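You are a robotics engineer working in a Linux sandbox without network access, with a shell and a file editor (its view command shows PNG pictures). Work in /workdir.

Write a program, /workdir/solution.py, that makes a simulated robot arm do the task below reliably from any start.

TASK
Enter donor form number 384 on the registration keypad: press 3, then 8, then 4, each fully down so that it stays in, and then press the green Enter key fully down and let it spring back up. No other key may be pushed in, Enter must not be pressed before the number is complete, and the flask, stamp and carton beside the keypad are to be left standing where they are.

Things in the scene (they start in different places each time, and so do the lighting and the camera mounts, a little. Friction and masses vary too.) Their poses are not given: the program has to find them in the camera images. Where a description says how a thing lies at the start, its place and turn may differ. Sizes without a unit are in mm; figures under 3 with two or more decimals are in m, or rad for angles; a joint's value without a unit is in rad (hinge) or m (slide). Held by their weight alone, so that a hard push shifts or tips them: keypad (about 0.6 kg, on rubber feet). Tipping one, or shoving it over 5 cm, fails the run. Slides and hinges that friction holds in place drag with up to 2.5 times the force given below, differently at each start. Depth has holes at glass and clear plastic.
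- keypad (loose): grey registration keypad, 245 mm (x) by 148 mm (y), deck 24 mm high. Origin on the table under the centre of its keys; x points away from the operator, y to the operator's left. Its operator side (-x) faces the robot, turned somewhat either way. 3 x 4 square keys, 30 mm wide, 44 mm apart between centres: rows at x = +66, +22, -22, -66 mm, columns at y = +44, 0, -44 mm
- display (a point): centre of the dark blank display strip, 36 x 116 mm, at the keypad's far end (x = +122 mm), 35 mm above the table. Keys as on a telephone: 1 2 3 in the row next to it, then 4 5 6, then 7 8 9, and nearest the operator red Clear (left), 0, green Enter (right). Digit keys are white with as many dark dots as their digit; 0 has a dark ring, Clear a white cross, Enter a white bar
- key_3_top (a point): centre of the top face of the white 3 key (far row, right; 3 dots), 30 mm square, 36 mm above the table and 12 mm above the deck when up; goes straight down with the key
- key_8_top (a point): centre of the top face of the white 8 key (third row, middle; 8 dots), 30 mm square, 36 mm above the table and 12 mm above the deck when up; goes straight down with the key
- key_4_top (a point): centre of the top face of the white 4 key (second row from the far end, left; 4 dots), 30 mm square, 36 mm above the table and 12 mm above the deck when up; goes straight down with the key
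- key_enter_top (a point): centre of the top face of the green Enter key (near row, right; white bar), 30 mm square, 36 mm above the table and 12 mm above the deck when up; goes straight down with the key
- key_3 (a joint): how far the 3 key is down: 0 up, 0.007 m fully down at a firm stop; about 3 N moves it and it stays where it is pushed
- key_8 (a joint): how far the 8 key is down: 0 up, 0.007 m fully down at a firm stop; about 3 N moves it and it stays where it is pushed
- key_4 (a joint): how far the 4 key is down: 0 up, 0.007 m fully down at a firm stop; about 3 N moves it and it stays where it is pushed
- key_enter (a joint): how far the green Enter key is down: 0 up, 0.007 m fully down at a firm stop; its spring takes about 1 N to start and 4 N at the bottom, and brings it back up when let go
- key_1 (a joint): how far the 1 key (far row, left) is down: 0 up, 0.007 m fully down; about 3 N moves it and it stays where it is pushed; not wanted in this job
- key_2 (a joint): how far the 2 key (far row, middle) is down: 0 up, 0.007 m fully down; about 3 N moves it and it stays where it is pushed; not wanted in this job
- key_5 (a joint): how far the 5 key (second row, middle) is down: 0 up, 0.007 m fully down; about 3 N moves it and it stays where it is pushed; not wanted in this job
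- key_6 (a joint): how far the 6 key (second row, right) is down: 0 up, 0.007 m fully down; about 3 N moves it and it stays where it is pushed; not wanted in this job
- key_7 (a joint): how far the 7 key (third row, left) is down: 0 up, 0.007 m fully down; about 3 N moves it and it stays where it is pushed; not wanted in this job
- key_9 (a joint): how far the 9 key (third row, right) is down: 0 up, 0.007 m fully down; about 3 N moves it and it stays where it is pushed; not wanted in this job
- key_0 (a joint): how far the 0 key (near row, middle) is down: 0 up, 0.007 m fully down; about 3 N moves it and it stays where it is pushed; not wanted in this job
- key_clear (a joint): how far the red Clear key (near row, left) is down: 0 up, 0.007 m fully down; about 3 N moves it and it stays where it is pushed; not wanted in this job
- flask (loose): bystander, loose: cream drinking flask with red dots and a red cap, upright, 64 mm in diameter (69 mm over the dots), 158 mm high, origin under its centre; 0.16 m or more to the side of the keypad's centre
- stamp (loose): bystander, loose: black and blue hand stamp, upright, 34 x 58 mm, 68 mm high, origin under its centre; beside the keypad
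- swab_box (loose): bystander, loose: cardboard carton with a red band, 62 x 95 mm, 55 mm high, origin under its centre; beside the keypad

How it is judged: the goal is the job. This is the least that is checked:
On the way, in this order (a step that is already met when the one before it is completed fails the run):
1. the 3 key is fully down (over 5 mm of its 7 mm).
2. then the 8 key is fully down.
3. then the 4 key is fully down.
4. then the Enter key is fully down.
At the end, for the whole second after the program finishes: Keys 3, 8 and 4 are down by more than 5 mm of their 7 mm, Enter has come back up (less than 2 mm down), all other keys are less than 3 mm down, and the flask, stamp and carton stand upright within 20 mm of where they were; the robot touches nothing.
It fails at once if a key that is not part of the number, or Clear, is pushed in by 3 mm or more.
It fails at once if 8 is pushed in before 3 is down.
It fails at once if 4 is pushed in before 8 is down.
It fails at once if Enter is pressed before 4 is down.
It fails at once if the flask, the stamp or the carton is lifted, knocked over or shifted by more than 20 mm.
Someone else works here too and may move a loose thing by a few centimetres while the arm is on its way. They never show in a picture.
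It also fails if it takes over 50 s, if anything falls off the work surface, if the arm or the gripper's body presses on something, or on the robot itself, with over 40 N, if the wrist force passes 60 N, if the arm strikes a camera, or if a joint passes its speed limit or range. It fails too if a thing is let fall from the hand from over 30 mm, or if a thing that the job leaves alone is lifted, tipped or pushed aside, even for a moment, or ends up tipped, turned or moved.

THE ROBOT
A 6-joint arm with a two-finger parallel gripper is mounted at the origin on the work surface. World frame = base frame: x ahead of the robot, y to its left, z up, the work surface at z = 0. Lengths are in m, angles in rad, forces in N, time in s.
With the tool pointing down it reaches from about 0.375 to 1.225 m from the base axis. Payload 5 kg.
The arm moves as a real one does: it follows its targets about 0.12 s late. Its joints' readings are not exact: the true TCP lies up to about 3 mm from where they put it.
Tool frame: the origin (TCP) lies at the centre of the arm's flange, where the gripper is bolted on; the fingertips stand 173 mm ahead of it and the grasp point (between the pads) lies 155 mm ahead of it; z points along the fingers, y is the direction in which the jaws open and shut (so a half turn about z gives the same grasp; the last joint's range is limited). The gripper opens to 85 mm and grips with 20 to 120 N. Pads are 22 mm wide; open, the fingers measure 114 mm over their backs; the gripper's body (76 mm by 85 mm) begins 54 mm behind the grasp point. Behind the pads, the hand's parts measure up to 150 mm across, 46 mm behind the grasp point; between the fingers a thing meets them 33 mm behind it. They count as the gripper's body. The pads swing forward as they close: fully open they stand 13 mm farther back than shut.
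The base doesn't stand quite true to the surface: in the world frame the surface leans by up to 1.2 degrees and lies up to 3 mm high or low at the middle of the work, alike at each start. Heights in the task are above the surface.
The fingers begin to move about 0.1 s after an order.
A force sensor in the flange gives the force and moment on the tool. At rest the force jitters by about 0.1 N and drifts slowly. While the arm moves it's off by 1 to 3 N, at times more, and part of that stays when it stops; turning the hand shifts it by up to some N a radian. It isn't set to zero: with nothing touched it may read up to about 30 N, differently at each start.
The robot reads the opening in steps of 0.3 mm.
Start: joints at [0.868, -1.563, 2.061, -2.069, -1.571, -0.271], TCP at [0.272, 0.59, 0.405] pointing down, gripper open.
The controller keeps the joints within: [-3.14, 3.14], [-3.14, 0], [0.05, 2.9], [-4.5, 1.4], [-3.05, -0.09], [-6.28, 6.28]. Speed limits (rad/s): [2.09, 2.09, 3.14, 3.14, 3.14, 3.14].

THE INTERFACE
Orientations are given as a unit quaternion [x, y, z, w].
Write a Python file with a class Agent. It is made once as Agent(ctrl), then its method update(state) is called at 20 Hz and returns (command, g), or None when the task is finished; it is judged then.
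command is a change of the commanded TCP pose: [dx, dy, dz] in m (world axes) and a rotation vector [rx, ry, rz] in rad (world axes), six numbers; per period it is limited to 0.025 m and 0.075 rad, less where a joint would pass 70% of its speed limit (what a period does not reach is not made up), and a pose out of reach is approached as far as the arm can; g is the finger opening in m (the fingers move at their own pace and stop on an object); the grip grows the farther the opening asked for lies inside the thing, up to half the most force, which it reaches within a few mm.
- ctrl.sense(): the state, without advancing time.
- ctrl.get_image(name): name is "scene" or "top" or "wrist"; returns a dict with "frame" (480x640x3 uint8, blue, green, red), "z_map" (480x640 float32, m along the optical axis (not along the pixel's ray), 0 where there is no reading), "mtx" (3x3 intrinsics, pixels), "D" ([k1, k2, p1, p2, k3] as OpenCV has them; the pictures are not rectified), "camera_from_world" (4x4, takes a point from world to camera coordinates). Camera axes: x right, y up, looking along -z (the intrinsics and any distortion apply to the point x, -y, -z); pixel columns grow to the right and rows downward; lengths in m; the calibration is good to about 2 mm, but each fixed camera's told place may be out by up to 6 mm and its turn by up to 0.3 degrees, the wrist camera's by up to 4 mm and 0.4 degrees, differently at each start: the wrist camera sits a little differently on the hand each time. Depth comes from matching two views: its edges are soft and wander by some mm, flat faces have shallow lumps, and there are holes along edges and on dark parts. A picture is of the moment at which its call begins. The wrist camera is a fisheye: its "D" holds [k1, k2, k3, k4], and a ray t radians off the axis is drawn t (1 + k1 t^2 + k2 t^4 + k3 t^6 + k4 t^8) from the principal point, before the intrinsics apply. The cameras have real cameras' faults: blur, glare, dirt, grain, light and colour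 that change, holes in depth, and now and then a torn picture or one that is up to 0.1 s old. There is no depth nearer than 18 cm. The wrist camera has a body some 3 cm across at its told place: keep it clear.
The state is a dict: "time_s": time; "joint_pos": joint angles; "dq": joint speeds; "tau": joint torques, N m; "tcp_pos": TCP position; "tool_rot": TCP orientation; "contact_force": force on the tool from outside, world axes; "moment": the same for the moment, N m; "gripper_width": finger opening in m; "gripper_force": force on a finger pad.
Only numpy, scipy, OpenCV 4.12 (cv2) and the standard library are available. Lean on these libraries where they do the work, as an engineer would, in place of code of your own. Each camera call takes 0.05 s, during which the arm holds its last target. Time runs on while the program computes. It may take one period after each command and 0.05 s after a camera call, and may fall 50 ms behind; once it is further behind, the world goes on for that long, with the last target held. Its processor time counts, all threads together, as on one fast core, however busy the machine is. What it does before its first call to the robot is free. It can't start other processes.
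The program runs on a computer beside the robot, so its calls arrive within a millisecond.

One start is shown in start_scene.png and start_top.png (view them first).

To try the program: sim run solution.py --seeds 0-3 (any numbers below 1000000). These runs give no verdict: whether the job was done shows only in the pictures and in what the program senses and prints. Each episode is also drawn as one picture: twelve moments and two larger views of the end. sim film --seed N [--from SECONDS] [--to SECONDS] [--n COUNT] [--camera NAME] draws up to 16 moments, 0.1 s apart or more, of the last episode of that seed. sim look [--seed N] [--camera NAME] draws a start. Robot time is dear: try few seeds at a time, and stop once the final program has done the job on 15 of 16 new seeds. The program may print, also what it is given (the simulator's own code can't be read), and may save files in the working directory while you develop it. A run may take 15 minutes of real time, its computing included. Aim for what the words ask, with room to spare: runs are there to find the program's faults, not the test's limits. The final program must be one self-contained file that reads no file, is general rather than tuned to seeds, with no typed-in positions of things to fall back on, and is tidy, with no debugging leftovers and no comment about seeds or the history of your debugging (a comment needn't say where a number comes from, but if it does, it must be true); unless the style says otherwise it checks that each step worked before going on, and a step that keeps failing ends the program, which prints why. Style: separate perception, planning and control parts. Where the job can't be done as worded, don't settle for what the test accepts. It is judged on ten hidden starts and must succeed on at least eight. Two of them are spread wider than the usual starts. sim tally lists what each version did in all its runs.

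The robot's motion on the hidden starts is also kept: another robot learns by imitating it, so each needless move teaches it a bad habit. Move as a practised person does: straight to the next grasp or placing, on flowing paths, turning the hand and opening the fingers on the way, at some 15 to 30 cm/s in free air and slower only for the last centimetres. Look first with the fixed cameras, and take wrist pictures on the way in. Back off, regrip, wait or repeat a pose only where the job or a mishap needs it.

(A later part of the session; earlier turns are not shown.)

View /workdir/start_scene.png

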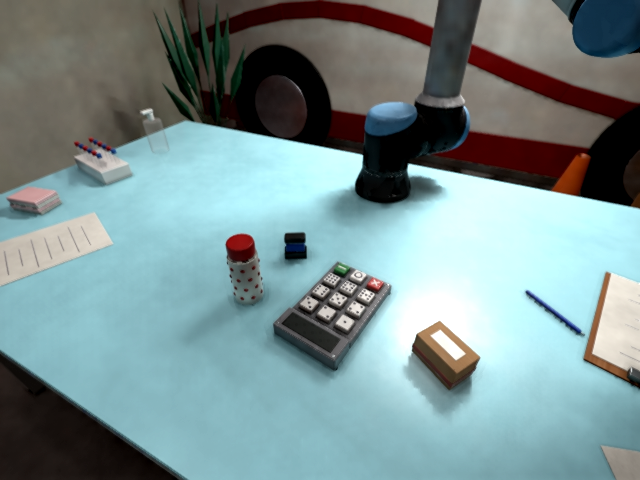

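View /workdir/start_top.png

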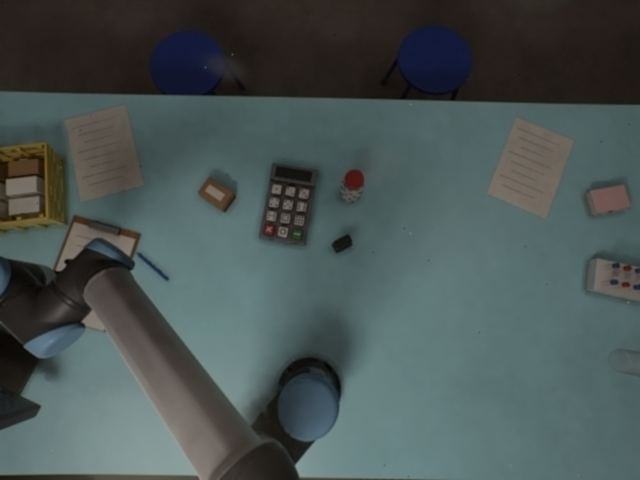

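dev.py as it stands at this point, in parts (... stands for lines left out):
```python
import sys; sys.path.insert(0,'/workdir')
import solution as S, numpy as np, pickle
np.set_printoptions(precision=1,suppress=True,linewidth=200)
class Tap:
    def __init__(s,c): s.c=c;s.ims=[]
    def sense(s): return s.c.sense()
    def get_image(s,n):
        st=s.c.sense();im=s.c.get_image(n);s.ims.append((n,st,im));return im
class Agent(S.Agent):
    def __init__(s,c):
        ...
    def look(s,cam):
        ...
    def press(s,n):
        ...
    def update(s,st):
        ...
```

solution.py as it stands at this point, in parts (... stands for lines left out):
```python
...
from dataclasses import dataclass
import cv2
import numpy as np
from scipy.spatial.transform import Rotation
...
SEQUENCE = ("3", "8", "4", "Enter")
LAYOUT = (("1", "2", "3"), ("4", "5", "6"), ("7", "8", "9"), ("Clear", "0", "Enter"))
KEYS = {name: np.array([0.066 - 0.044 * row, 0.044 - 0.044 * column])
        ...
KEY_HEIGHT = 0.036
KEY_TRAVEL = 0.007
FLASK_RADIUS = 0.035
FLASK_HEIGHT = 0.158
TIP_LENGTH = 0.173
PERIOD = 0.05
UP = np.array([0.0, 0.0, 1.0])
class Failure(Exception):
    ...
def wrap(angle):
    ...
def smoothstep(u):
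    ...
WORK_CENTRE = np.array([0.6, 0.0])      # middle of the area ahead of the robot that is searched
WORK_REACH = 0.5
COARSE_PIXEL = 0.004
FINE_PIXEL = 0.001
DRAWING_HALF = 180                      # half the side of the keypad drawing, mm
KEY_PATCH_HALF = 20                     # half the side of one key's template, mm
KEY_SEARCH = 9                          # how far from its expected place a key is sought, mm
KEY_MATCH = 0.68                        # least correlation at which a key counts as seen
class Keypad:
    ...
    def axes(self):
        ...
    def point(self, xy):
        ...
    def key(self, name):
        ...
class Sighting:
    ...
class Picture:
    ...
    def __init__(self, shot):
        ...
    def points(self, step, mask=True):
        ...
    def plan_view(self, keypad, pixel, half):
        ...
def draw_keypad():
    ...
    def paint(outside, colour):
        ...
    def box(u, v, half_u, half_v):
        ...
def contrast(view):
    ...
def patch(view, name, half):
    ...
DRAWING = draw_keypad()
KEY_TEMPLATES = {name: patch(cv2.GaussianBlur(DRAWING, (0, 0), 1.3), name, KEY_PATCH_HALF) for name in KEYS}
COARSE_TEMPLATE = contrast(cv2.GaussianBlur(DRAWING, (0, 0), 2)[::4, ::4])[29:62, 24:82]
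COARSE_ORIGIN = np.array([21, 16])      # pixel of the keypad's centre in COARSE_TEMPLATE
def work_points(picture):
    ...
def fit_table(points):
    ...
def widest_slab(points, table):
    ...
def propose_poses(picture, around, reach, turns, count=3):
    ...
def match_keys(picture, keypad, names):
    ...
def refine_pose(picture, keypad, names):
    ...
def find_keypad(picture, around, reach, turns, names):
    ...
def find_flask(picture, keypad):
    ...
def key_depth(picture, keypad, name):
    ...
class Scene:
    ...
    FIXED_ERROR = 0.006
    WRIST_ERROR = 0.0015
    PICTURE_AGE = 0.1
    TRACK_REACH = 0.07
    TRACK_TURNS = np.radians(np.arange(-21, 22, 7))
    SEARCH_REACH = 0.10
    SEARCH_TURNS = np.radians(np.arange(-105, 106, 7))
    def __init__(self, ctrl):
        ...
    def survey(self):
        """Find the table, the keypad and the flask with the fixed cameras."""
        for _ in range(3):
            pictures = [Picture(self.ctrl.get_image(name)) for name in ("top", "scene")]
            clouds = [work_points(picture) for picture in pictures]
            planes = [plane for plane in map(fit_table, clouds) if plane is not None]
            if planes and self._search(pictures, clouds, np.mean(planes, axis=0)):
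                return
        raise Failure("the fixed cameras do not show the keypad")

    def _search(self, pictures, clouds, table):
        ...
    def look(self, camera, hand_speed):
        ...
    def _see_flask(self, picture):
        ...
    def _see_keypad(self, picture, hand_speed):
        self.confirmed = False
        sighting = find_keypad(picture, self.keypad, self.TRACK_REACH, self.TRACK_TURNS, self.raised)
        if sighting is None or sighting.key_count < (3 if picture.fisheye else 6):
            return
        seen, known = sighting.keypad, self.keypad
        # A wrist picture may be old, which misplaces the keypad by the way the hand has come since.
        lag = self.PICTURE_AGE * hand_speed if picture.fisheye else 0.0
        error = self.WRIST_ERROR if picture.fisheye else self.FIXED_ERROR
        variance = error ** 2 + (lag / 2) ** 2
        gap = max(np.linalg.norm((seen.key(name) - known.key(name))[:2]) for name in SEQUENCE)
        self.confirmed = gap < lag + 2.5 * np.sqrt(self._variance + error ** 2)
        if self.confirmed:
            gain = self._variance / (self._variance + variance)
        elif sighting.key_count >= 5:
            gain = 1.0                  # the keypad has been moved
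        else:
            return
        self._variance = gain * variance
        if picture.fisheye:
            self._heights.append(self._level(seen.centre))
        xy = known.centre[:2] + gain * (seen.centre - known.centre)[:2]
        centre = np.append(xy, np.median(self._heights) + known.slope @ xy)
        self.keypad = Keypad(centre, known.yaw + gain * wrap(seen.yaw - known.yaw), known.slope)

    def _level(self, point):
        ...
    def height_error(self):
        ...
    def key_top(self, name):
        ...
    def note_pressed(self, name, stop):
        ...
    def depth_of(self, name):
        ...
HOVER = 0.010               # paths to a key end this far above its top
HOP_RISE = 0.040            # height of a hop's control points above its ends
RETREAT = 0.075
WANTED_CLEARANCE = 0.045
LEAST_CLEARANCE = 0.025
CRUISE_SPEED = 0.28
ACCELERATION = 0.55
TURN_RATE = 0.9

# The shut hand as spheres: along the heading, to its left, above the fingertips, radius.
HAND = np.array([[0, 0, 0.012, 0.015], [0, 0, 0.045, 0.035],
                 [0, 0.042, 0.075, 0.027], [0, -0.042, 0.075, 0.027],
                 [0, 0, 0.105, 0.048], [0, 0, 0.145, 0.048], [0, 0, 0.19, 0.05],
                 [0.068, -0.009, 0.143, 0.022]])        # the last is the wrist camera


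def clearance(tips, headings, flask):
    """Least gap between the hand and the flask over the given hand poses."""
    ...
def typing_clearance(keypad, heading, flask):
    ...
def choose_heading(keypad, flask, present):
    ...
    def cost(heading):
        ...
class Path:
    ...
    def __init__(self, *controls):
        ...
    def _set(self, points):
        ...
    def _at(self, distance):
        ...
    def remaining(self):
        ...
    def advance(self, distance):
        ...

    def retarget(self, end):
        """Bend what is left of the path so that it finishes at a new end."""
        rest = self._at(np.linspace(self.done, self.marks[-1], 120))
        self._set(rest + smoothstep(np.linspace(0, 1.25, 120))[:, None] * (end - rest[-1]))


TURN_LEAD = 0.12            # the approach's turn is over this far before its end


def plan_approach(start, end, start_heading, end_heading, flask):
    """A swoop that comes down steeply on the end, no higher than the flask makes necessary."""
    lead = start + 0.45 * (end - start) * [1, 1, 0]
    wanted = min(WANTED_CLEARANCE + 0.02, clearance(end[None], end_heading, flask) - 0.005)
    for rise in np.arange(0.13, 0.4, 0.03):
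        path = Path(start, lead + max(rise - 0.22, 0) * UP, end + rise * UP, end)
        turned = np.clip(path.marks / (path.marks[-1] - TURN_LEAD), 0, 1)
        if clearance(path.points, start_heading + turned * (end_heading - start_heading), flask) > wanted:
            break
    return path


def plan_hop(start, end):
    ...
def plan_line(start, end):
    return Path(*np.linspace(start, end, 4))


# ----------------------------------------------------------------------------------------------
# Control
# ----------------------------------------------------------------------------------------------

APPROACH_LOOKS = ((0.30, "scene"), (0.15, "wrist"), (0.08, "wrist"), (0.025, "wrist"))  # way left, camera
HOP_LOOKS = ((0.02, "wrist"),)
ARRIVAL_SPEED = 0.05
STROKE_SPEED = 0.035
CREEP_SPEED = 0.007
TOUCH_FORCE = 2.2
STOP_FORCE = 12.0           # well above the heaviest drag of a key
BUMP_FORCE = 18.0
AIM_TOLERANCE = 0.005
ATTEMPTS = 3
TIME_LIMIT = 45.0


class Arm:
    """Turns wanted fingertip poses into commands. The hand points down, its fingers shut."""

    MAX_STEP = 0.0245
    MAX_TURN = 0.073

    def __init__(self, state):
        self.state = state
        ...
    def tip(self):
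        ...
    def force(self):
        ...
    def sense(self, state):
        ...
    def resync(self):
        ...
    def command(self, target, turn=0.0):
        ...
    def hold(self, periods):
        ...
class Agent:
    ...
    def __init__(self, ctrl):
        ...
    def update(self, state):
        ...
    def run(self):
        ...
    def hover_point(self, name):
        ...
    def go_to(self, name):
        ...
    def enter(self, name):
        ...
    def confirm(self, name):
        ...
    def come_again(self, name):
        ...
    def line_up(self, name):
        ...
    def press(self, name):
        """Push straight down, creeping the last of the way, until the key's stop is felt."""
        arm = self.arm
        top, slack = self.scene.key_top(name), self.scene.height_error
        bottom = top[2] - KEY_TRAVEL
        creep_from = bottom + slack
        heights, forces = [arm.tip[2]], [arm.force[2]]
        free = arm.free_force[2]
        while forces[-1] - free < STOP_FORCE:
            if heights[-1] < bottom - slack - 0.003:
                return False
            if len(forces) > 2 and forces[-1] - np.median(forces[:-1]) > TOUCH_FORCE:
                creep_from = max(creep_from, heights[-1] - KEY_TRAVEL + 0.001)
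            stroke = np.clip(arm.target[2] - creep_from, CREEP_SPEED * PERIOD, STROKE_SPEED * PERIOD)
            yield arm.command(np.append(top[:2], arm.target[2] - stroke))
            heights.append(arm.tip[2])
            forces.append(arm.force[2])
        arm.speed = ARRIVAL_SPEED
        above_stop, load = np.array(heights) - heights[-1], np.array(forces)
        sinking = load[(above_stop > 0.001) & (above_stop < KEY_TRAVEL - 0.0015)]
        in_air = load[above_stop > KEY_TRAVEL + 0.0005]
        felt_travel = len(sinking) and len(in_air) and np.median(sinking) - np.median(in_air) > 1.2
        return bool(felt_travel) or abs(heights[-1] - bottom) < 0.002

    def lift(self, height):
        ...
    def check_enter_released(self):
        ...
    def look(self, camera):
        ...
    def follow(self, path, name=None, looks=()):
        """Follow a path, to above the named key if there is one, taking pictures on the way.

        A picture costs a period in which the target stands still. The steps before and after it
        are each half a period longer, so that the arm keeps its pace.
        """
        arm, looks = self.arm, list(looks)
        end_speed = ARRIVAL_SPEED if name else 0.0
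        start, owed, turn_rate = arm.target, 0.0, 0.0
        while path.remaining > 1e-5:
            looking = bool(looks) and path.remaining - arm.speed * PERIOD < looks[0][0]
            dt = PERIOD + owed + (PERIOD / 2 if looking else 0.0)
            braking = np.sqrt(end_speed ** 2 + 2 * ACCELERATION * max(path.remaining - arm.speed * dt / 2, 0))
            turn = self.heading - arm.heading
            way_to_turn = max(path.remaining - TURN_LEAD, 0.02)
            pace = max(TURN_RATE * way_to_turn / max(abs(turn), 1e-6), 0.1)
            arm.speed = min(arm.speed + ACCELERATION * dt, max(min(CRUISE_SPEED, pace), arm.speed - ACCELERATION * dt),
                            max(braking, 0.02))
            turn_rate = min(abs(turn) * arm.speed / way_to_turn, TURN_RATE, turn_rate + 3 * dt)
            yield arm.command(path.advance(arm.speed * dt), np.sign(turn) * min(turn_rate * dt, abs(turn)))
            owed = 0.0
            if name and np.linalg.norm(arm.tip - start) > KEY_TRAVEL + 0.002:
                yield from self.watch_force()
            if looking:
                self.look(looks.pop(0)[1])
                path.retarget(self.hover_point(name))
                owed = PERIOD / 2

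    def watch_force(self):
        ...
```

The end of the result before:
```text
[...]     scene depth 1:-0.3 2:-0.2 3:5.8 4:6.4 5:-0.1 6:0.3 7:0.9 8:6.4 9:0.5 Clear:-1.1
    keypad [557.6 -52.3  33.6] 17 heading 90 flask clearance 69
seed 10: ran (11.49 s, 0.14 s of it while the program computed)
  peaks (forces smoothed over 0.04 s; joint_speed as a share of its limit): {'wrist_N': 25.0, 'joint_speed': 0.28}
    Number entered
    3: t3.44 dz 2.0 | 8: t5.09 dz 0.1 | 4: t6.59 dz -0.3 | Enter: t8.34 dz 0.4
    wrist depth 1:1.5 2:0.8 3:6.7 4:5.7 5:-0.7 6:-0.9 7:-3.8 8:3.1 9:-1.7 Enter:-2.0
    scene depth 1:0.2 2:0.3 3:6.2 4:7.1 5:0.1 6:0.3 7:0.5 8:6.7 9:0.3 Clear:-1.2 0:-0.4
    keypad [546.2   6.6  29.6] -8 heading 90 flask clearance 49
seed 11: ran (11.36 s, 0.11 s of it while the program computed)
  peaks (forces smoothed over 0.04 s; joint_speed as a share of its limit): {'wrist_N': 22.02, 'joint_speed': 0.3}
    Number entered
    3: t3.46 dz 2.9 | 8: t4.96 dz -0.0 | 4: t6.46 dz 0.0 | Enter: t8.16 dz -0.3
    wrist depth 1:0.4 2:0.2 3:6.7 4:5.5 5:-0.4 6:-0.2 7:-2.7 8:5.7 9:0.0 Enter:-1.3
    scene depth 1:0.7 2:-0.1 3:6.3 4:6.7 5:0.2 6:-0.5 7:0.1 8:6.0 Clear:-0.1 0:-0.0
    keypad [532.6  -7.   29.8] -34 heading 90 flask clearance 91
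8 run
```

```bash
cd /workdir; cat > v6.py <<'E'
from solution import *
import pickle,glob,sys,os
fs=sorted(glob.glob('logs/*.pkl'),key=os.path.getmtime)[-int(sys.argv[1]):]
t=[]
for f in fs:
    log,ims,k=pickle.load(open(f,'rb'))
    s=[Picture(i[2]) for i in ims if i[0]=='scene']
    a,b=[cv2.equalizeHist(cv2.cvtColor(p.plan_view(k,.0018,190),cv2.COLOR_BGR2GRAY)) for p in(s[0],s[-1])]
    im=cv2.merge([a,a,b]);cv2.putText(im,f[5:-4],(5,20),0,.6,(0,255,255),2);t.append(im)
while len(t)%4:t.append(t[0]*0)
cv2.imwrite('a.png',np.vstack([np.hstack(t[i:i+4]) for i in range(0,len(t),4)]))
E
python3 v6.py 12; sim film --seed 4 --from 3.6 --to 8.9 --n 16 --camera wrist
```

View /workdir/a.png

```text
picture: /workdir/pics/part_0_4.png
```

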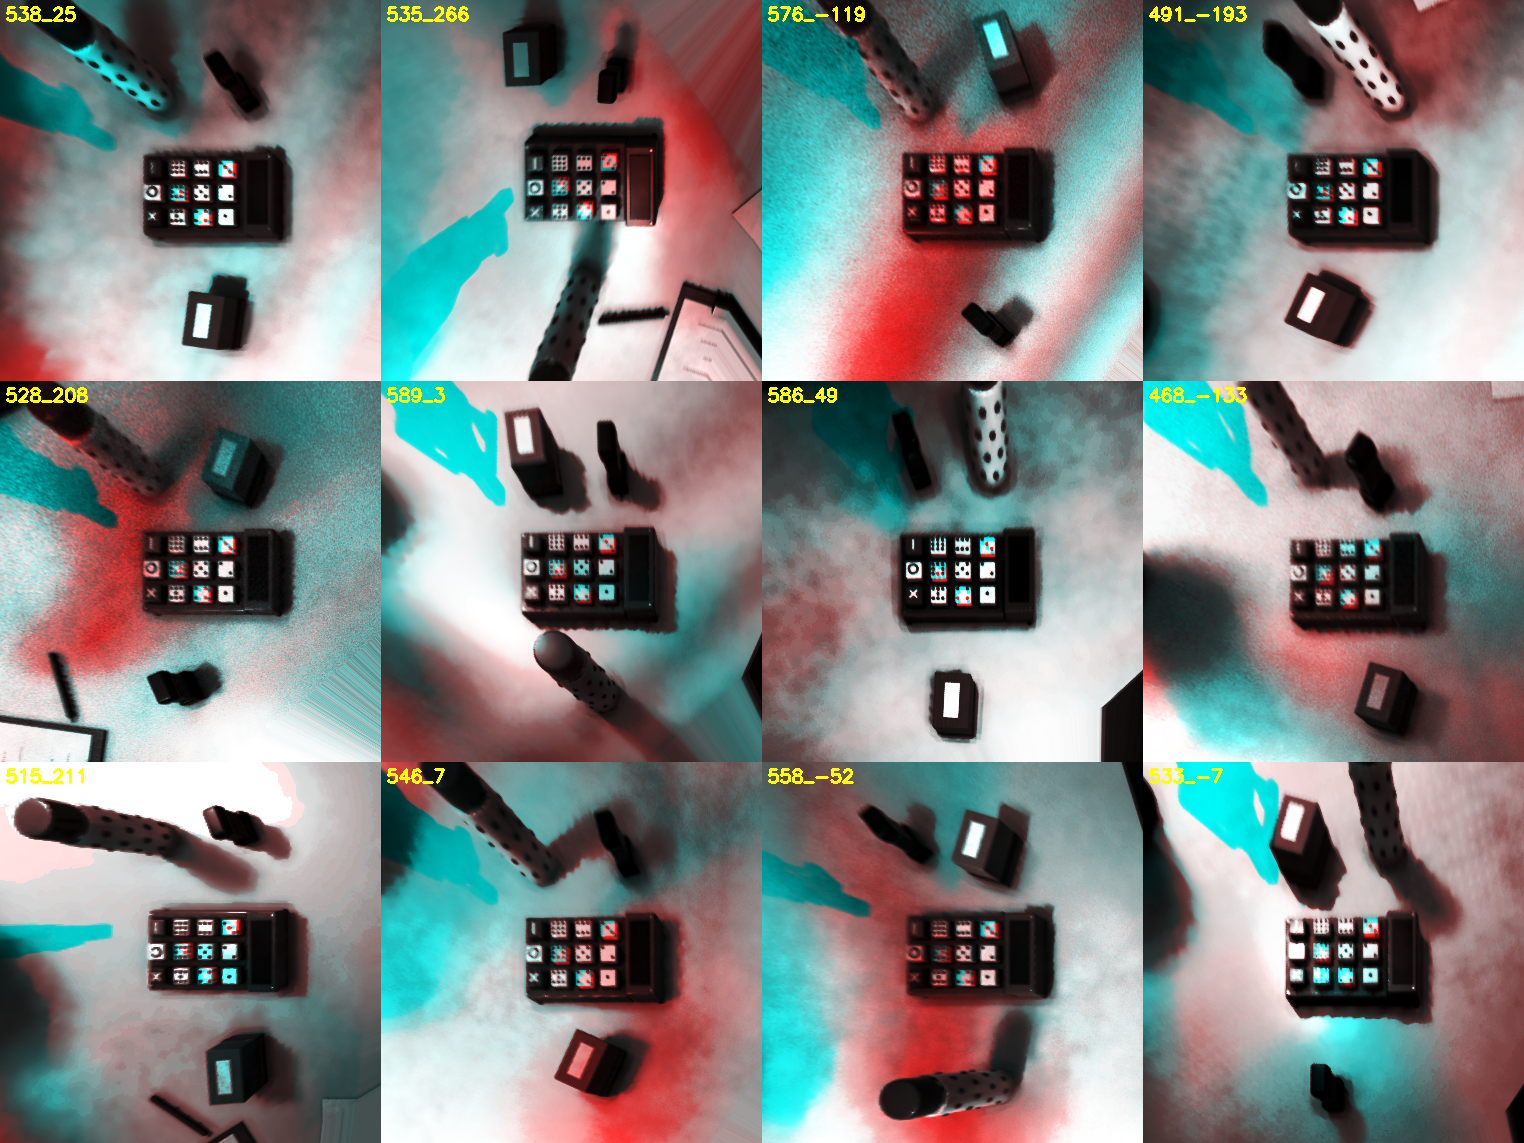

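View /workdir/pics/part_0_4.png

```bash
cd /workdir; cat > t3.py <<'E'
# replay logged pictures against a wrong belief: what a moved keypad looks like to the tracker
from solution import *
import pickle,glob,collections
rng=np.random.default_rng(0)
res=collections.defaultdict(collections.Counter)
for f in sorted(glob.glob('logs/*.pkl')):
    log,ims,k=pickle.load(open(f,'rb'))
    for i in range(2,9):
        n,st,im=ims[i];p=Picture(im)
        raised=[x for x in KEYS if x not in SEQUENCE[:max(0,i-5)]]
        for trial in range(12):
            if trial<4: d=k.axes@(0.044*np.array([[1,0],[-1,0],[0,1],[0,-1]][trial]));dy=0
            else: a=rng.uniform(0,6.3);d=k.axes@(rng.uniform(.02,.06)*np.array([np.cos(a),np.sin(a)]));dy=rng.uniform(-.3,.3)
            S=Scene(None);S.keypad=Keypad(k.centre+d,k.yaw+dy,k.slope);S._variance=.001**2;S._heights=[S._level(k.centre)];S.raised=raised
            before=S.keypad;S._see_keypad(p,.25 if i in(3,4) else .1)
            e=max(np.linalg.norm((S.keypad.key(x)-k.key(x))[:2]) for x in SEQUENCE)
            res[i,n]['CONFIRMED WRONG' if S.confirmed and e>.014 else 'found' if e<.014 else 'unchanged' if S.keypad is before else 'JUMPED WRONG']+=1
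for r in res:print(r,dict(res[r]))
E
python3 t3.py
```

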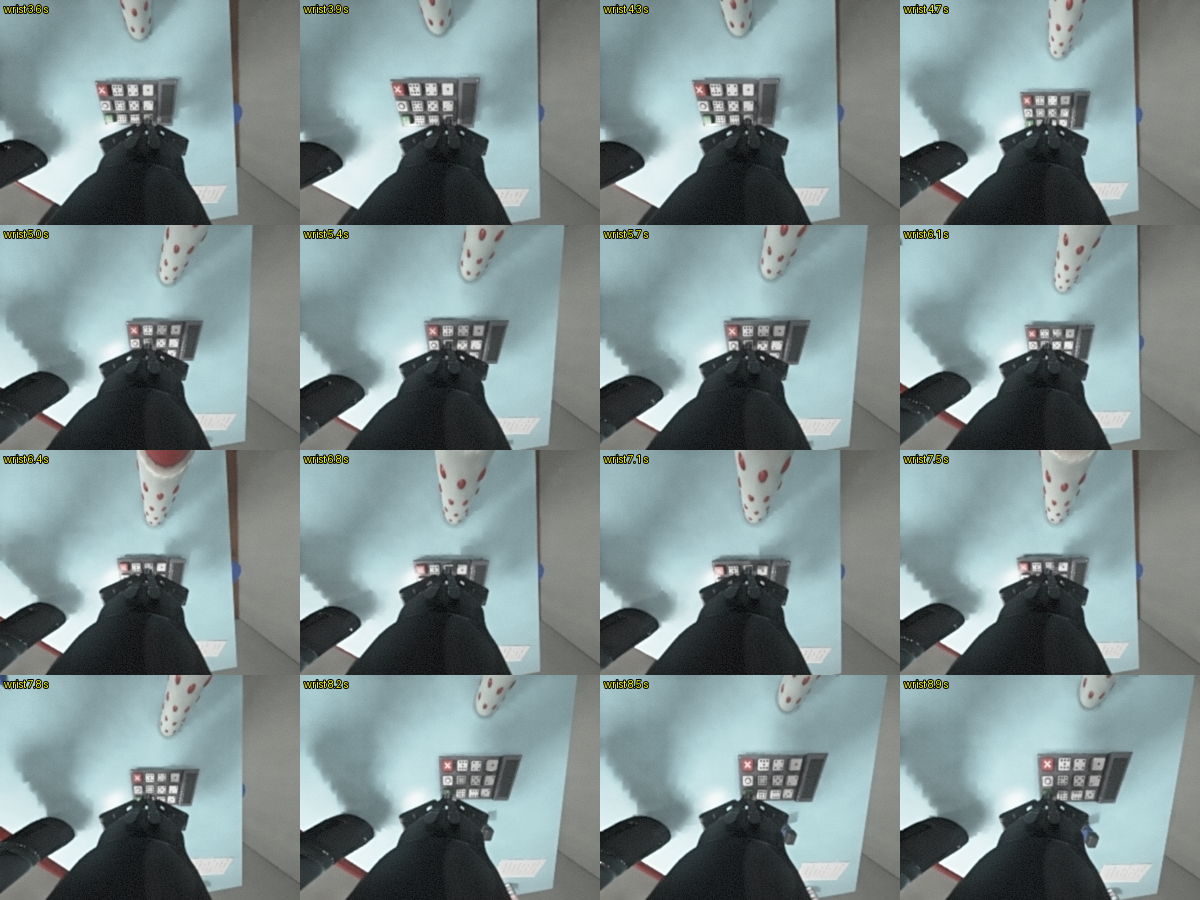

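```text
(2, 'scene') {'found': 144}
(3, 'wrist') {'found': 129, 'CONFIRMED WRONG': 3, 'unchanged': 12}
(4, 'wrist') {'found': 136, 'CONFIRMED WRONG': 8}
(5, 'wrist') {'found': 144}
(6, 'wrist') {'found': 144}
(7, 'wrist') {'found': 132, 'unchanged': 12}
(8, 'wrist') {'found': 144}
```

```bash
cd /workdir; python3 - <<'E'
s=open('solution.py').read()
def rep(a,b):
    global s
    assert s.count(a)==1,a
    s=s.replace(a,b)
rep('''        self.confirmed = gap < lag + 2.5 * np.sqrt(self._variance + error ** 2)
        if self.confirmed:
            gain = self._variance / (self._variance + variance)
        elif sighting.key_count >= 5:
            gain = 1.0                  # the keypad has been moved
        else:
            return
''','''        tolerance = 0.003 + 2 * np.sqrt(self._variance + error ** 2)
        self.confirmed = gap < tolerance
        if self.confirmed:
            gain = self._variance / (self._variance + variance)
        elif gap > tolerance + lag and sighting.key_count >= 5:
            gain = 1.0                  # the keypad has been moved
        else:
            return                      # inconclusive: a later picture decides
''')
rep("if heights[-1] < bottom - slack - 0.003:","if heights[-1] < bottom - OVERTRAVEL:")
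rep("AIM_TOLERANCE = 0.005\n","OVERTRAVEL = 0.010          # a press gives up this far below where the stop should be\nAIM_TOLERANCE = 0.005\n")
rep('''        top, slack = self.scene.key_top(name), self.scene.height_error
''','''        top = self.scene.key_top(name)
''')
rep("creep_from = bottom + slack","creep_from = bottom + self.scene.height_error")
open('solution.py','w').write(s)
E
python3 t3.py; cat > t4.py <<'E'
from solution import *
import pickle,glob
np.set_printoptions(precision=1,suppress=True,linewidth=200)
for f in sorted(glob.glob('logs/*.pkl')):
    log,ims,k=pickle.load(open(f,'rb'));o=[]
    for i in range(3,9):
        s=find_keypad(Picture(ims[i][2]),k,.07,Scene.TRACK_TURNS,[x for x in KEYS if x not in SEQUENCE[:max(0,i-5)]])
        o.append(f"{s.key_count:2d}k {1e3*max(np.linalg.norm((s.keypad.key(x)-k.key(x))[:2]) for x in SEQUENCE):4.1f} z{(s.keypad.centre-k.centre)[2]*1e3:4.1f}" if s else 'none')
    print(' | '.join(o))
E
python3 t4.py
cat > fault.py <<'E'
import sys; sys.path.insert(0,'/workdir')
import solution as S, numpy as np, dev
def make(mode):
  class Agent(dev.Agent):
    n=0
    def shove(s,dx,dy,a):
        k=s.scene.keypad;s.scene.keypad=S.Keypad(k.centre+k.axes@[dx,dy],k.yaw+a,k.slope)
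    def look(s,cam):
        s.n+=1
        if mode=='late' and s.n<=3:   # stale belief until the very last approach picture
            if s.n==1:s.shove(.03,-.03,.2)
            s.tap.get_image(cam);s.scene._variance=.002**2;return
        if mode=='blind' and cam=='wrist' and s.n<12:
            s.tap.get_image(cam);s.scene.confirmed=False;return
        super().look(cam)
    def go_to(s,name):
        if mode=='late' and name=='4':s.shove(0,.04,-.1)
        if mode=='late' and name=='Enter':s.shove(.018,0,0)
        if mode=='flask' and name=='3':   # pretend the flask is at its closest, on the camera's side
            k=s.scene.keypad;s.scene.flask=k.point([.0,.16])+[0,0,.122];s.scene._see_flask=lambda p:None
        yield from super().go_to(name)
  return Agent
E
for m in late blind flask; do printf "import sys; sys.path.insert(0,'/workdir')\nimport fault\nAgent=fault.make('$m')\n" > f_$m.py; done
(sim run f_late.py --seeds 12-13; sim run f_blind.py --seeds 14-14; sim run f_flask.py --seeds 10-11)| grep -v 'drawn\|printed'
```

```text
(2, 'scene') {'found': 144}
(3, 'wrist') {'found': 128, 'unchanged': 16}
(4, 'wrist') {'found': 136, 'unchanged': 8}
(5, 'wrist') {'found': 144}
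(6, 'wrist') {'found': 144}
(7, 'wrist') {'found': 132, 'unchanged': 12}
(8, 'wrist') {'found': 144}
 6k  2.5 z 0.0 | 10k  1.9 z 0.8 |  9k  1.9 z 0.7 |  8k  2.1 z-0.0 |  6k  1.9 z-0.3 |  7k  2.2 z-1.3
 5k  4.5 z 1.2 |  9k  4.7 z 0.0 | 11k  4.7 z-0.4 |  8k  3.9 z 0.5 |  5k  3.8 z-0.2 |  7k  3.2 z-0.6
 6k  4.6 z 0.1 |  9k  4.3 z-0.6 | 11k  4.3 z-0.3 |  8k  4.4 z 0.2 |  5k  4.4 z-0.0 |  7k  4.5 z-0.1
10k  2.5 z-0.5 | 11k  2.8 z 0.1 | 11k  3.1 z-0.1 |  8k  2.9 z 0.0 |  4k  3.0 z-0.0 |  7k  2.6 z-1.1
10k  1.4 z 0.0 | 10k  1.3 z-0.6 | 11k  1.1 z-1.0 |  8k  0.9 z 0.1 |  6k  1.1 z-0.1 |  7k  1.0 z 0.2
 4k  3.2 z-0.2 |  8k  2.9 z 0.3 | 11k  2.8 z 0.0 |  8k  2.1 z 0.2 |  5k  1.8 z 0.0 |  8k  1.8 z-0.3
 6k  4.2 z 1.0 | 10k  4.5 z-0.0 | 10k  4.5 z-0.2 |  8k  4.0 z 0.4 |  6k  3.8 z-0.5 |  7k  3.9 z 0.0
 7k  5.9 z 0.4 | 11k  6.0 z-0.0 |  9k  5.5 z 0.6 |  8k  5.5 z 0.1 |  5k  5.6 z-0.6 |  7k  5.6 z-1.5
10k  2.4 z-2.3 | 11k  1.8 z-0.5 | 11k  1.4 z 0.1 |  8k  1.2 z 0.5 |  6k  1.1 z-0.5 |  7k  1.0 z 0.0
 6k  1.1 z 0.8 | 11k  0.5 z 0.0 | 10k  0.4 z 0.6 |  9k  0.8 z-0.1 |  6k  1.4 z-0.5 |  7k  1.3 z-0.6
12k  1.7 z-0.0 | 12k  1.5 z 0.6 | 12k  1.4 z-0.1 |  8k  1.3 z 0.4 |  5k  1.9 z 0.0 |  7k  1.3 z-0.3
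 9k  3.0 z-1.1 |  9k  3.3 z-0.2 | 11k  3.6 z-0.0 |  8k  4.0 z 0.2 |  5k  4.5 z-0.0 |  8k  4.2 z-0.9
seed 12: ran (14.11 s, 0.16 s of it while the program computed)
  peaks (forces smoothed over 0.04 s; joint_speed as a share of its limit): {'wrist_N': 33.12, 'joint_speed': 0.29}
      2.30 wrist ok=False shift [-21.4  37.3   0.8] -11.6 flask [0. 0. 0.] tip-key3 [ 27.9 -15.5  56. ]
      6.30 wrist ok=False shift [0. 0. 0.] 0.0 flask [0. 0. 0.] tip-key3 [-23.3  80.5  26.2]
      6.55 wrist ok=False shift [0. 0. 0.] 0.0 flask [0. 0. 0.] tip-key3 [-3.7 97.3 10.2]
      6.65 scene ok=False shift [0. 0. 0.] 0.0 flask [-0.3  0.3  3.1] tip-key3 [-2.9 98.1  7.1]
      6.75 wrist ok=False shift [0. 0. 0.] 0.0 flask [0. 0. 0.] tip-key3 [-2.6 98.3  6.6]
    Key 4: the pictures do not confirm where the keypad is
      7.80 scene ok=False shift [ -4.4 -38.6   0.7] 6.2 flask [ 0.4 -0.3  0. ] tip-key3 [ -5.1 132.2  80.9]
      7.80 wrist ok=False shift [0. 0. 0.] 0.0 flask [0. 0. 0.] tip-key3 [ -5.1 132.2  80.9]
      10.20 wrist ok=False shift [0. 0. 0.] 0.0 flask [0. 0. 0.] tip-key3 [-98.4  60.3  26.1]
      10.45 wrist ok=False shift [-18.1   5.5  -0.1] 0.1 flask [0. 0. 0.] tip-key3 [-104.9   39.7   11.1]
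      10.55 scene ok=False shift [0. 0. 0.] 0.0 flask [-0.9  0.5 -0.1] tip-key3 [-106.4   38.8    8. ]
    Number entered
    3: t2.75 dz -1.7 | 8: t4.90 dz 0.1 | 4: t8.70 dz -0.2 | Enter: t10.95 dz 0.4
    wrist depth 1:1.3 2:0.0 3:6.5 4:6.4 5:-1.0 6:-0.5 7:-1.5 8:7.6 9:-0.4 Enter:-1.9
    scene depth 1:-1.8 2:-1.9 3:4.3 4:5.0 5:-1.3 6:-0.9 7:-0.3 8:5.4 9:2.2 Clear:1.7 0:-0.4
    keypad [417.7 277.3  29. ] -19 heading 54 flask clearance 29
seed 13: ran (15.3 s, 0.15 s of it while the program computed)
  peaks (forces smoothed over 0.04 s; joint_speed as a share of its limit): {'wrist_N': 25.71, 'joint_speed': 0.25}
      3.34 wrist ok=False shift [-27.2  32.   -1.8] -11.4 flask [0. 0. 0.] tip-key3 [30.6 -8.7 49.2]
      7.54 wrist ok=False shift [0. 0. 0.] 0.0 flask [0. 0. 0.] tip-key3 [-32.6  76.8  25.6]
      7.79 wrist ok=False shift [0. 0. 0.] 0.0 flask [0. 0. 0.] tip-key3 [-15.   96.3   9.7]
      7.89 scene ok=False shift [0. 0. 0.] 0.0 flask [-0.1  0.1 -2.2] tip-key3 [-14.4  97.2   6.6]
      7.99 wrist ok=False shift [0. 0. 0.] 0.0 flask [0. 0. 0.] tip-key3 [-14.1  97.4   6.1]
    Key 4: the pictures do not confirm where the keypad is
      8.99 scene ok=False shift [ -9.8 -36.6   0.6] 5.2 flask [ 0.3 -0.3  0. ] tip-key3 [ -9.6 129.2  80.5]
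      11.44 wrist ok=False shift [0. 0. 0.] 0.0 flask [0. 0. 0.] tip-key3 [-105.3   46.8   25.6]
      11.69 wrist ok=False shift [-18.3   3.3  -0.3] -0.5 flask [0. 0. 0.] tip-key3 [-108.9   26.1   11. ]
    Number entered
    3: t3.79 dz -2.9 | 8: t6.19 dz 0.4 | 4: t9.89 dz -0.5 | Enter: t12.14 dz 0.5
    wrist depth 1:0.7 2:0.8 3:7.0 4:6.1 5:-0.6 6:-0.5 7:-1.6 8:3.9 9:-1.2 Enter:0.9
    scene depth 1:-0.3 2:-0.4 3:5.8 4:6.0 5:-0.4 6:0.3 7:-0.2 8:6.0 9:0.2 Clear:0.0 0:0.4
    keypad [599.5  29.3  33.3] -13 heading 90 flask clearance 62
2 run
seed 14: ran (12.39 s, 0.14 s of it while the program computed)
  peaks (forces smoothed over 0.04 s; joint_speed as a share of its limit): {'wrist_N': 23.3, 'joint_speed': 0.28}
      7.34 scene ok=False shift [0. 0. 0.] 0.0 flask [ 1.6  0.4 -0. ] tip-key3 [-79.3  58.4  11.6]
    Number entered
    3: t3.79 dz 1.9 | 8: t5.64 dz 0.1 | 4: t7.44 dz -0.0 | Enter: t9.19 dz 0.0
    wrist depth 1:0.7 2:0.4 3:7.0 4:6.6 5:-0.1 6:-0.7 7:-1.1 8:7.5 9:-0.9 Enter:-5.6
    scene depth 1:-1.0 2:-0.9 3:5.4 4:5.3 5:-0.6 6:-0.4 7:-0.0 8:5.6 9:0.4 Clear:0.4 0:1.6
    keypad [598.9 -73.2  34. ] 27 heading 90 flask clearance 73
1 run
seed 10: ran (11.7 s, 0.1 s of it while the program computed)
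  peaks (forces smoothed over 0.04 s; joint_speed as a share of its limit): {'wrist_N': 30.01, 'joint_speed': 0.27}
    Number entered
    3: t3.60 dz 1.6 | 8: t5.30 dz -0.2 | 4: t6.85 dz -0.2 | Enter: t8.60 dz 0.4
    wrist depth 1:1.5 2:1.3 3:7.1 4:6.6 5:-1.4 6:-1.1 7:0.2 8:1.3 9:-1.2 Enter:-1.2
    scene depth 1:0.2 2:0.3 3:6.3 4:7.0 5:0.0 6:0.3 7:0.4 8:6.8 9:0.3 Clear:-1.1 0:-0.4
    keypad [544.9   6.3  29.9] -8 heading 60 flask clearance 33
seed 11: ran (11.49 s, 0.14 s of it while the program computed)
  peaks (forces smoothed over 0.04 s; joint_speed as a share of its limit): {'wrist_N': 24.37, 'joint_speed': 0.3}
    Number entered
    3: t3.44 dz 2.2 | 8: t5.04 dz 0.0 | 4: t6.54 dz 0.1 | Enter: t8.24 dz -0.4
    wrist depth 1:0.3 2:0.5 3:6.7 4:6.0 5:-0.9 6:-0.3 7:-3.0 8:5.8 9:0.4 Enter:-2.9
    scene depth 1:0.8 2:0.0 3:6.2 4:6.8 5:0.1 6:-0.2 7:0.1 8:6.1 Clear:-0.2 0:-0.1
    keypad [532.   -6.9  29.4] -34 heading 60 flask clearance 34
2 run
```

```bash
cd /workdir; python3 - <<'E'
s=open('solution.py').read()
def rep(a,b):
    global s
    assert s.count(a)==1,a
    s=s.replace(a,b)
rep("variance = error ** 2 + (lag / 2) ** 2","variance = error ** 2 + (lag / 10) ** 2")
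rep("(3 if picture.fisheye else 6)","(3 if picture.fisheye else 5)")
rep('''        self._variance = gain * variance
        if picture.fisheye:
''','''        if picture.fisheye or not self.confirmed:       # a fixed camera's error does not average out
            self._variance = gain * variance
        if picture.fisheye:
''')
rep('''            if planes and self._search(pictures, clouds, np.mean(planes, axis=0)):
''','''            if planes and self._search(pictures, clouds, np.mean(planes, axis=0)):
                if self.flask is None:
                    self._see_flask(Picture(self.ctrl.get_image("wrist")))
''')
rep('''    for rise in np.arange(0.13, 0.4, 0.03):
''','''    rises = np.arange(0.13, 0.38, 0.03)
    for rise in rises if flask is not None else rises[-1:]:
''')
rep('''no higher than the flask makes necessary."""''','''no higher than the flask makes necessary.

    If the flask has not been seen, the highest swoop is taken.
    """''')
open('solution.py','w').write(s)
E
cat > t5.py <<'E'
from solution import *
import pickle,glob
np.set_printoptions(precision=0,suppress=True,linewidth=200)
log,ims,k=pickle.load(open(glob.glob('logs/418*')[0],'rb'))
for n,st,im in ims[:8]:
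    f=find_flask(Picture(im),k);print(n,f is not None and f*1e3)
    if n=='scene' and f is not None:fl=f
print(np.linalg.pinv(k.axes[:2])@(fl-k.centre)[:2]*1e3)
c=[clearance((l[0]['tcp_pos']-[0,0,.173])[None],l[2],fl) for l in log];i=np.argmin(c);print(log[i][0]['time_s'],c[i]);print(np.array(c[:60])*1e3)
cv2.imwrite('a.png',np.hstack([ims[0][2]['frame'],ims[1][2]['frame']]))
# planner over many synthetic layouts
rng=np.random.default_rng(0);out=[]
for _ in range(1500):
    c=np.array([rng.uniform(.4,.65),rng.uniform(-.35,.35),.036]);kp=Keypad(c,np.arctan2(c[1],c[0])+rng.uniform(-1,1),np.zeros(2))
    f=kp.point([rng.uniform(-.12,.12),rng.choice([-1,1])*rng.uniform(.16,.23)]);f[2]=.158
    h=choose_heading(kp,f,1.139);p=plan_approach(np.array([.272,.59,.232]),kp.key('3')+.01*UP,1.139,h,f)
    t=np.clip(p.marks/(p.marks[-1]-TURN_LEAD),0,1)
    d=np.linalg.norm(p.points[:,:2]-c[:2],axis=1)
    out.append([typing_clearance(kp,h,f)*1e3,clearance(p.points,1.139+t*(h-1.139),f)*1e3,np.degrees(wrap(h-kp.yaw)),np.degrees(h-1.139),p.points[:,2].max()*1e3,p.points[d>.12,2].min()*1e3])
print(np.percentile(out,[0,1,5,50,95,99,100],axis=0))
E
python3 t5.py
```

View /workdir/a.png

```text
top [495. 468. 148.]
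scene [500. 467. 148.]
scene [501. 467. 148.]
wrist False
wrist False
wrist False
wrist False
wrist False
[ 16. 207.]
6.75 0.028711149885405393
[216. 216. 215. 215. 213. 211. 208. 204. 199. 194. 188. 182. 175. 168. 161. 153. 146. 139. 133. 128. 123. 117. 115. 113. 112. 112. 113. 115. 117. 121. 125. 130. 136. 149. 156. 163. 168. 177. 179.
 179. 179. 176. 170. 164. 159. 154. 151. 149. 148. 148. 148. 147. 147. 147. 146. 146. 146. 146. 146. 146.]
[[ 29.  34.  15. -92. 232. 146.]
 [ 35.  40.  30. -60. 232. 148.]
 [ 41.  51.  60. -41. 232. 155.]
 [ 63.  87.  90.  18. 232. 177.]
 [102. 148.  90.  86. 253. 225.]
 [112. 161. 120.  99. 273. 232.]
 [130. 178. 150. 114. 273. 232.]]
```

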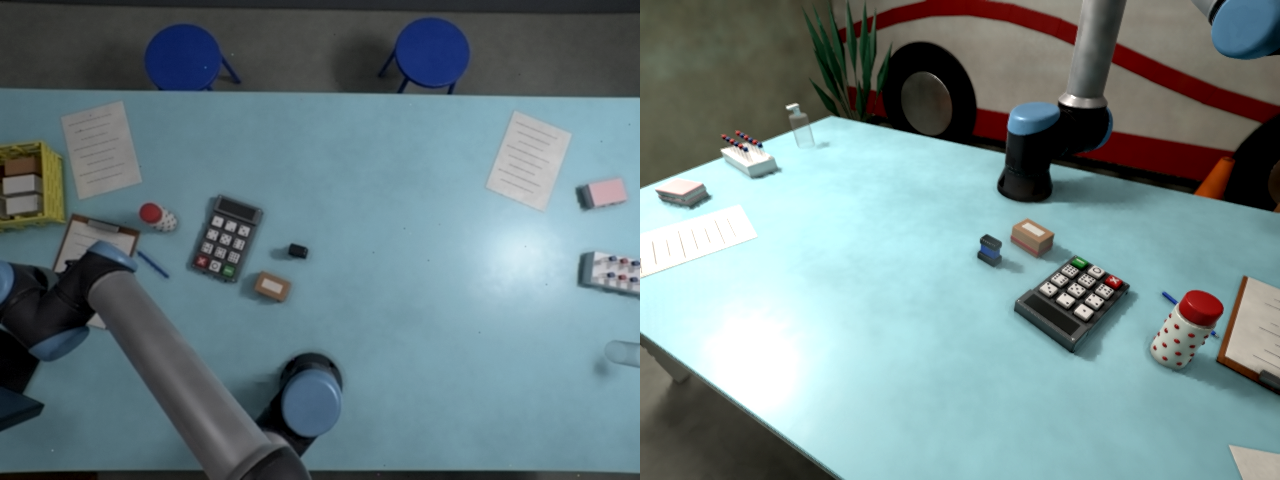

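```bash
cd /workdir; python3 - <<'E'
s=open('solution.py').read()
def rep(a,b):
    global s
    assert s.count(a)==1,a
    s=s.replace(a,b)
rep('''TURN_LEAD = 0.12            # the approach's turn is over this far before its end


''','')
rep('''TURN_RATE = 0.9
''','''TURN_RATE = 0.9
TURN_ACCELERATION = 3.0
TURN_LEAD = 0.12            # the hand's turn is to be over this far before a path's end
BOW_RADIUS = 0.48           # keeps the approach from cutting in too close to the base
''')
rep('''    lead = start + 0.45 * (end - start) * [1, 1, 0]
''','''    lead = start + 0.45 * (end - start) * [1, 1, 0]
    lead[:2] *= max(BOW_RADIUS / np.hypot(*lead[:2]), 1.0)
''')
rep('''    return Path(*np.linspace(start, end, 4))
''','''    return Path(*np.linspace(start, end, 4))


def pace(speed, turn_rate, remaining, turn, end_speed, dt):
    """Speed and turn rate for the next dt, given the way and the size of the turn still to go."""
    way_to_turn = max(remaining - TURN_LEAD, 0.02)
    cruise = np.clip(TURN_RATE * way_to_turn / max(turn, 1e-6), 0.1, CRUISE_SPEED)
    braking = np.sqrt(end_speed ** 2 + 2 * ACCELERATION * max(remaining - speed * dt / 2, 0))
    speed = min(np.clip(cruise, speed - ACCELERATION * dt, speed + ACCELERATION * dt), max(braking, 0.02))
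    return speed, min(turn * speed / way_to_turn, turn / dt, turn_rate + TURN_ACCELERATION * dt, TURN_RATE)
''')
a=s.index("            braking = np.sqrt(end_speed ** 2 + 2 * ACCELERATION * max(path.remaining");b=s.index("            owed = 0.0\n")
s=s[:a]+'''            turn = self.heading - arm.heading
            arm.speed, turn_rate = pace(arm.speed, turn_rate, path.remaining, abs(turn), end_speed, dt)
            yield arm.command(path.advance(arm.speed * dt), np.sign(turn) * turn_rate * dt)
'''+s[b:]
rep('''            if name and np.linalg.norm(arm.tip - start) > KEY_TRAVEL + 0.002:
''','''            if name and np.linalg.norm(arm.tip - start) > KEY_TRAVEL + 0.002:      # off the last key
''')
rep('''        arm.speed = ARRIVAL_SPEED
        above_stop, load = np.array(heights) - heights[-1], np.array(forces)
        sinking = load[(above_stop > 0.001) & (above_stop < KEY_TRAVEL - 0.0015)]
        in_air = load[above_stop > KEY_TRAVEL + 0.0005]
        felt_travel = len(sinking) and len(in_air) and np.median(sinking) - np.median(in_air) > 1.2
        return bool(felt_travel) or abs(heights[-1] - bottom) < 0.002
''','''        arm.speed = ARRIVAL_SPEED
        return felt_travel(heights, forces) or abs(heights[-1] - bottom) < STOP_TOLERANCE
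''')
rep('''class Arm:
''','''def felt_travel(heights, forces):
    """Whether a press met a key's resistance over the key's travel before it came to a stop."""
    above_stop, forces = np.array(heights) - heights[-1], np.array(forces)
    sinking = forces[(above_stop > 0.001) & (above_stop < KEY_TRAVEL - 0.0015)]
    in_air = forces[above_stop > KEY_TRAVEL + 0.0005]
    return len(sinking) > 0 and len(in_air) > 0 and np.median(sinking) - np.median(in_air) > TOUCH_FORCE / 2


class Arm:
''')
rep("AIM_TOLERANCE = 0.005\n","STOP_TOLERANCE = 0.0015\nAIM_TOLERANCE = 0.005\n")
rep('''until the key's stop is felt."""''','''until a stop is felt.

        True if it was the key's own stop: the key was felt to sink, or the stop lay where it should.
        """''')
open('solution.py','w').write(s)
E
cat > aim.py <<'E'
import sys; sys.path.insert(0,'/workdir')
import solution as S, numpy as np, dev, cv2
class Agent(dev.Agent):
    tiles=None
    def press(s,n):
        r=yield from super().press(n)
        s.arm.sense(s.tap.sense())
        yield s.arm.command(s.arm.tip)
        k=s.scene.keypad;c=S.Keypad(k.key(n)-[0,0,.007],k.yaw,k.slope)
        s.tiles=(s.tiles or [])+[S.Picture(s.tap.c.get_image('wrist')).plan_view(c,.0003,150)]
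        if n=='Enter':cv2.imwrite(f'/workdir/logs/aim_{k.centre[0]*1e3:.0f}.png',np.hstack(s.tiles))
        return r
E
sed -i 's/^for n,st,im in ims\[:8\]/for n,st,im in ims[:2]/; s/p.points\[d>.12,2\].min()\*1e3/np.hypot(*p.points[:,:2].T).min()*1e3/' t5.py; python3 t5.py | tail -7
sim run aim.py --seeds 15-18 | grep -v 'drawn\|printed'; python3 -c "
import cv2,glob,numpy as np
cv2.imwrite('a.png',np.vstack([cv2.imread(f) for f in glob.glob('logs/aim_*')]))"
```

View /workdir/a.png

```text
[[ 29.  34.  15. -92. 232. 373.]
 [ 35.  40.  30. -60. 232. 391.]
 [ 41.  51.  60. -41. 232. 416.]
 [ 63.  87.  90.  18. 232. 504.]
 [102. 147.  90.  86. 253. 628.]
 [112. 159. 120.  99. 273. 643.]
 [130. 178. 150. 114. 273. 649.]]
seed 15: ran (11.67 s, 0.17 s of it while the program computed)
  peaks (forces smoothed over 0.04 s; joint_speed as a share of its limit): {'wrist_N': 29.25, 'joint_speed': 0.25}
    Number entered
    3: t2.75 dz -1.5 | 8: t5.00 dz 0.0 | 4: t6.60 dz 0.0 | Enter: t8.40 dz 0.4
    wrist depth 1:1.0 2:0.2 3:6.3 4:6.9 5:-0.4 6:-0.8 7:-1.7 8:7.3 9:-0.7 Enter:-3.3
    scene depth 1:-0.9 2:-1.2 3:5.5 4:5.8 5:-0.7 6:-0.3 7:-0.1 8:6.1 9:0.2 Clear:1.8 0:0.7
    keypad [547.  234.9  29.5] -3 heading 90 flask clearance 52
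seed 16: ran (12.2 s, 0.1 s of it while the program computed)
  peaks (forces smoothed over 0.04 s; joint_speed as a share of its limit): {'wrist_N': 27.84, 'joint_speed': 0.3}
    Number entered
    3: t3.40 dz -1.3 | 8: t5.60 dz 0.4 | 4: t7.15 dz 0.0 | Enter: t8.95 dz 0.1
    wrist depth 1:1.2 2:0.2 3:7.1 4:6.4 5:-0.9 6:-0.2 7:-1.2 8:5.5 9:0.2 Enter:-4.1
    scene depth 1:-2.0 2:-1.0 3:6.3 4:4.8 5:-0.7 6:0.5 7:0.0 8:5.8 9:0.8
    keypad [510.  -12.2  33.6] -12 heading 60 flask clearance 48
seed 17: ran (12.61 s, 0.11 s of it while the program computed)
  peaks (forces smoothed over 0.04 s; joint_speed as a share of its limit): {'wrist_N': 24.56, 'joint_speed': 0.27}
    Number entered
    3: t3.81 dz -0.9 | 8: t5.96 dz 0.1 | 4: t7.56 dz 0.1 | Enter: t9.36 dz 0.1
    wrist depth 1:0.9 2:0.9 3:6.8 4:5.7 5:-0.7 6:-0.6 7:-2.0 8:3.2 9:-1.4 Enter:-0.4
    scene depth 1:-0.8 2:-0.9 3:5.4 4:5.7 5:-0.8 6:0.5 7:-0.2 8:5.8 9:1.8 Clear:-0.4 0:-0.1
    keypad [ 575.4 -107.5   35.3] -9 heading 90 flask clearance 48
seed 18: ran (11.9 s, 0.1 s of it while the program computed)
  peaks (forces smoothed over 0.04 s; joint_speed as a share of its limit): {'wrist_N': 22.39, 'joint_speed': 0.27}
    Number entered
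    3: t3.05 dz -1.3 | 8: t5.25 dz -0.0 | 4: t6.85 dz -0.2 | Enter: t8.70 dz 0.4
    wrist depth 1:0.3 2:1.0 3:6.5 4:6.3 5:-0.5 6:-0.5 7:-1.7 8:5.1 9:-1.3 Enter:-2.6
    scene depth 1:-0.4 2:-1.0 3:5.8 4:6.8 5:-0.2 6:0.9 7:-0.2 8:7.0 9:1.6 Clear:-1.7 0:0.5
    keypad [579.2 144.4  31.1] -40 heading 90 flask clearance 52
4 run
```

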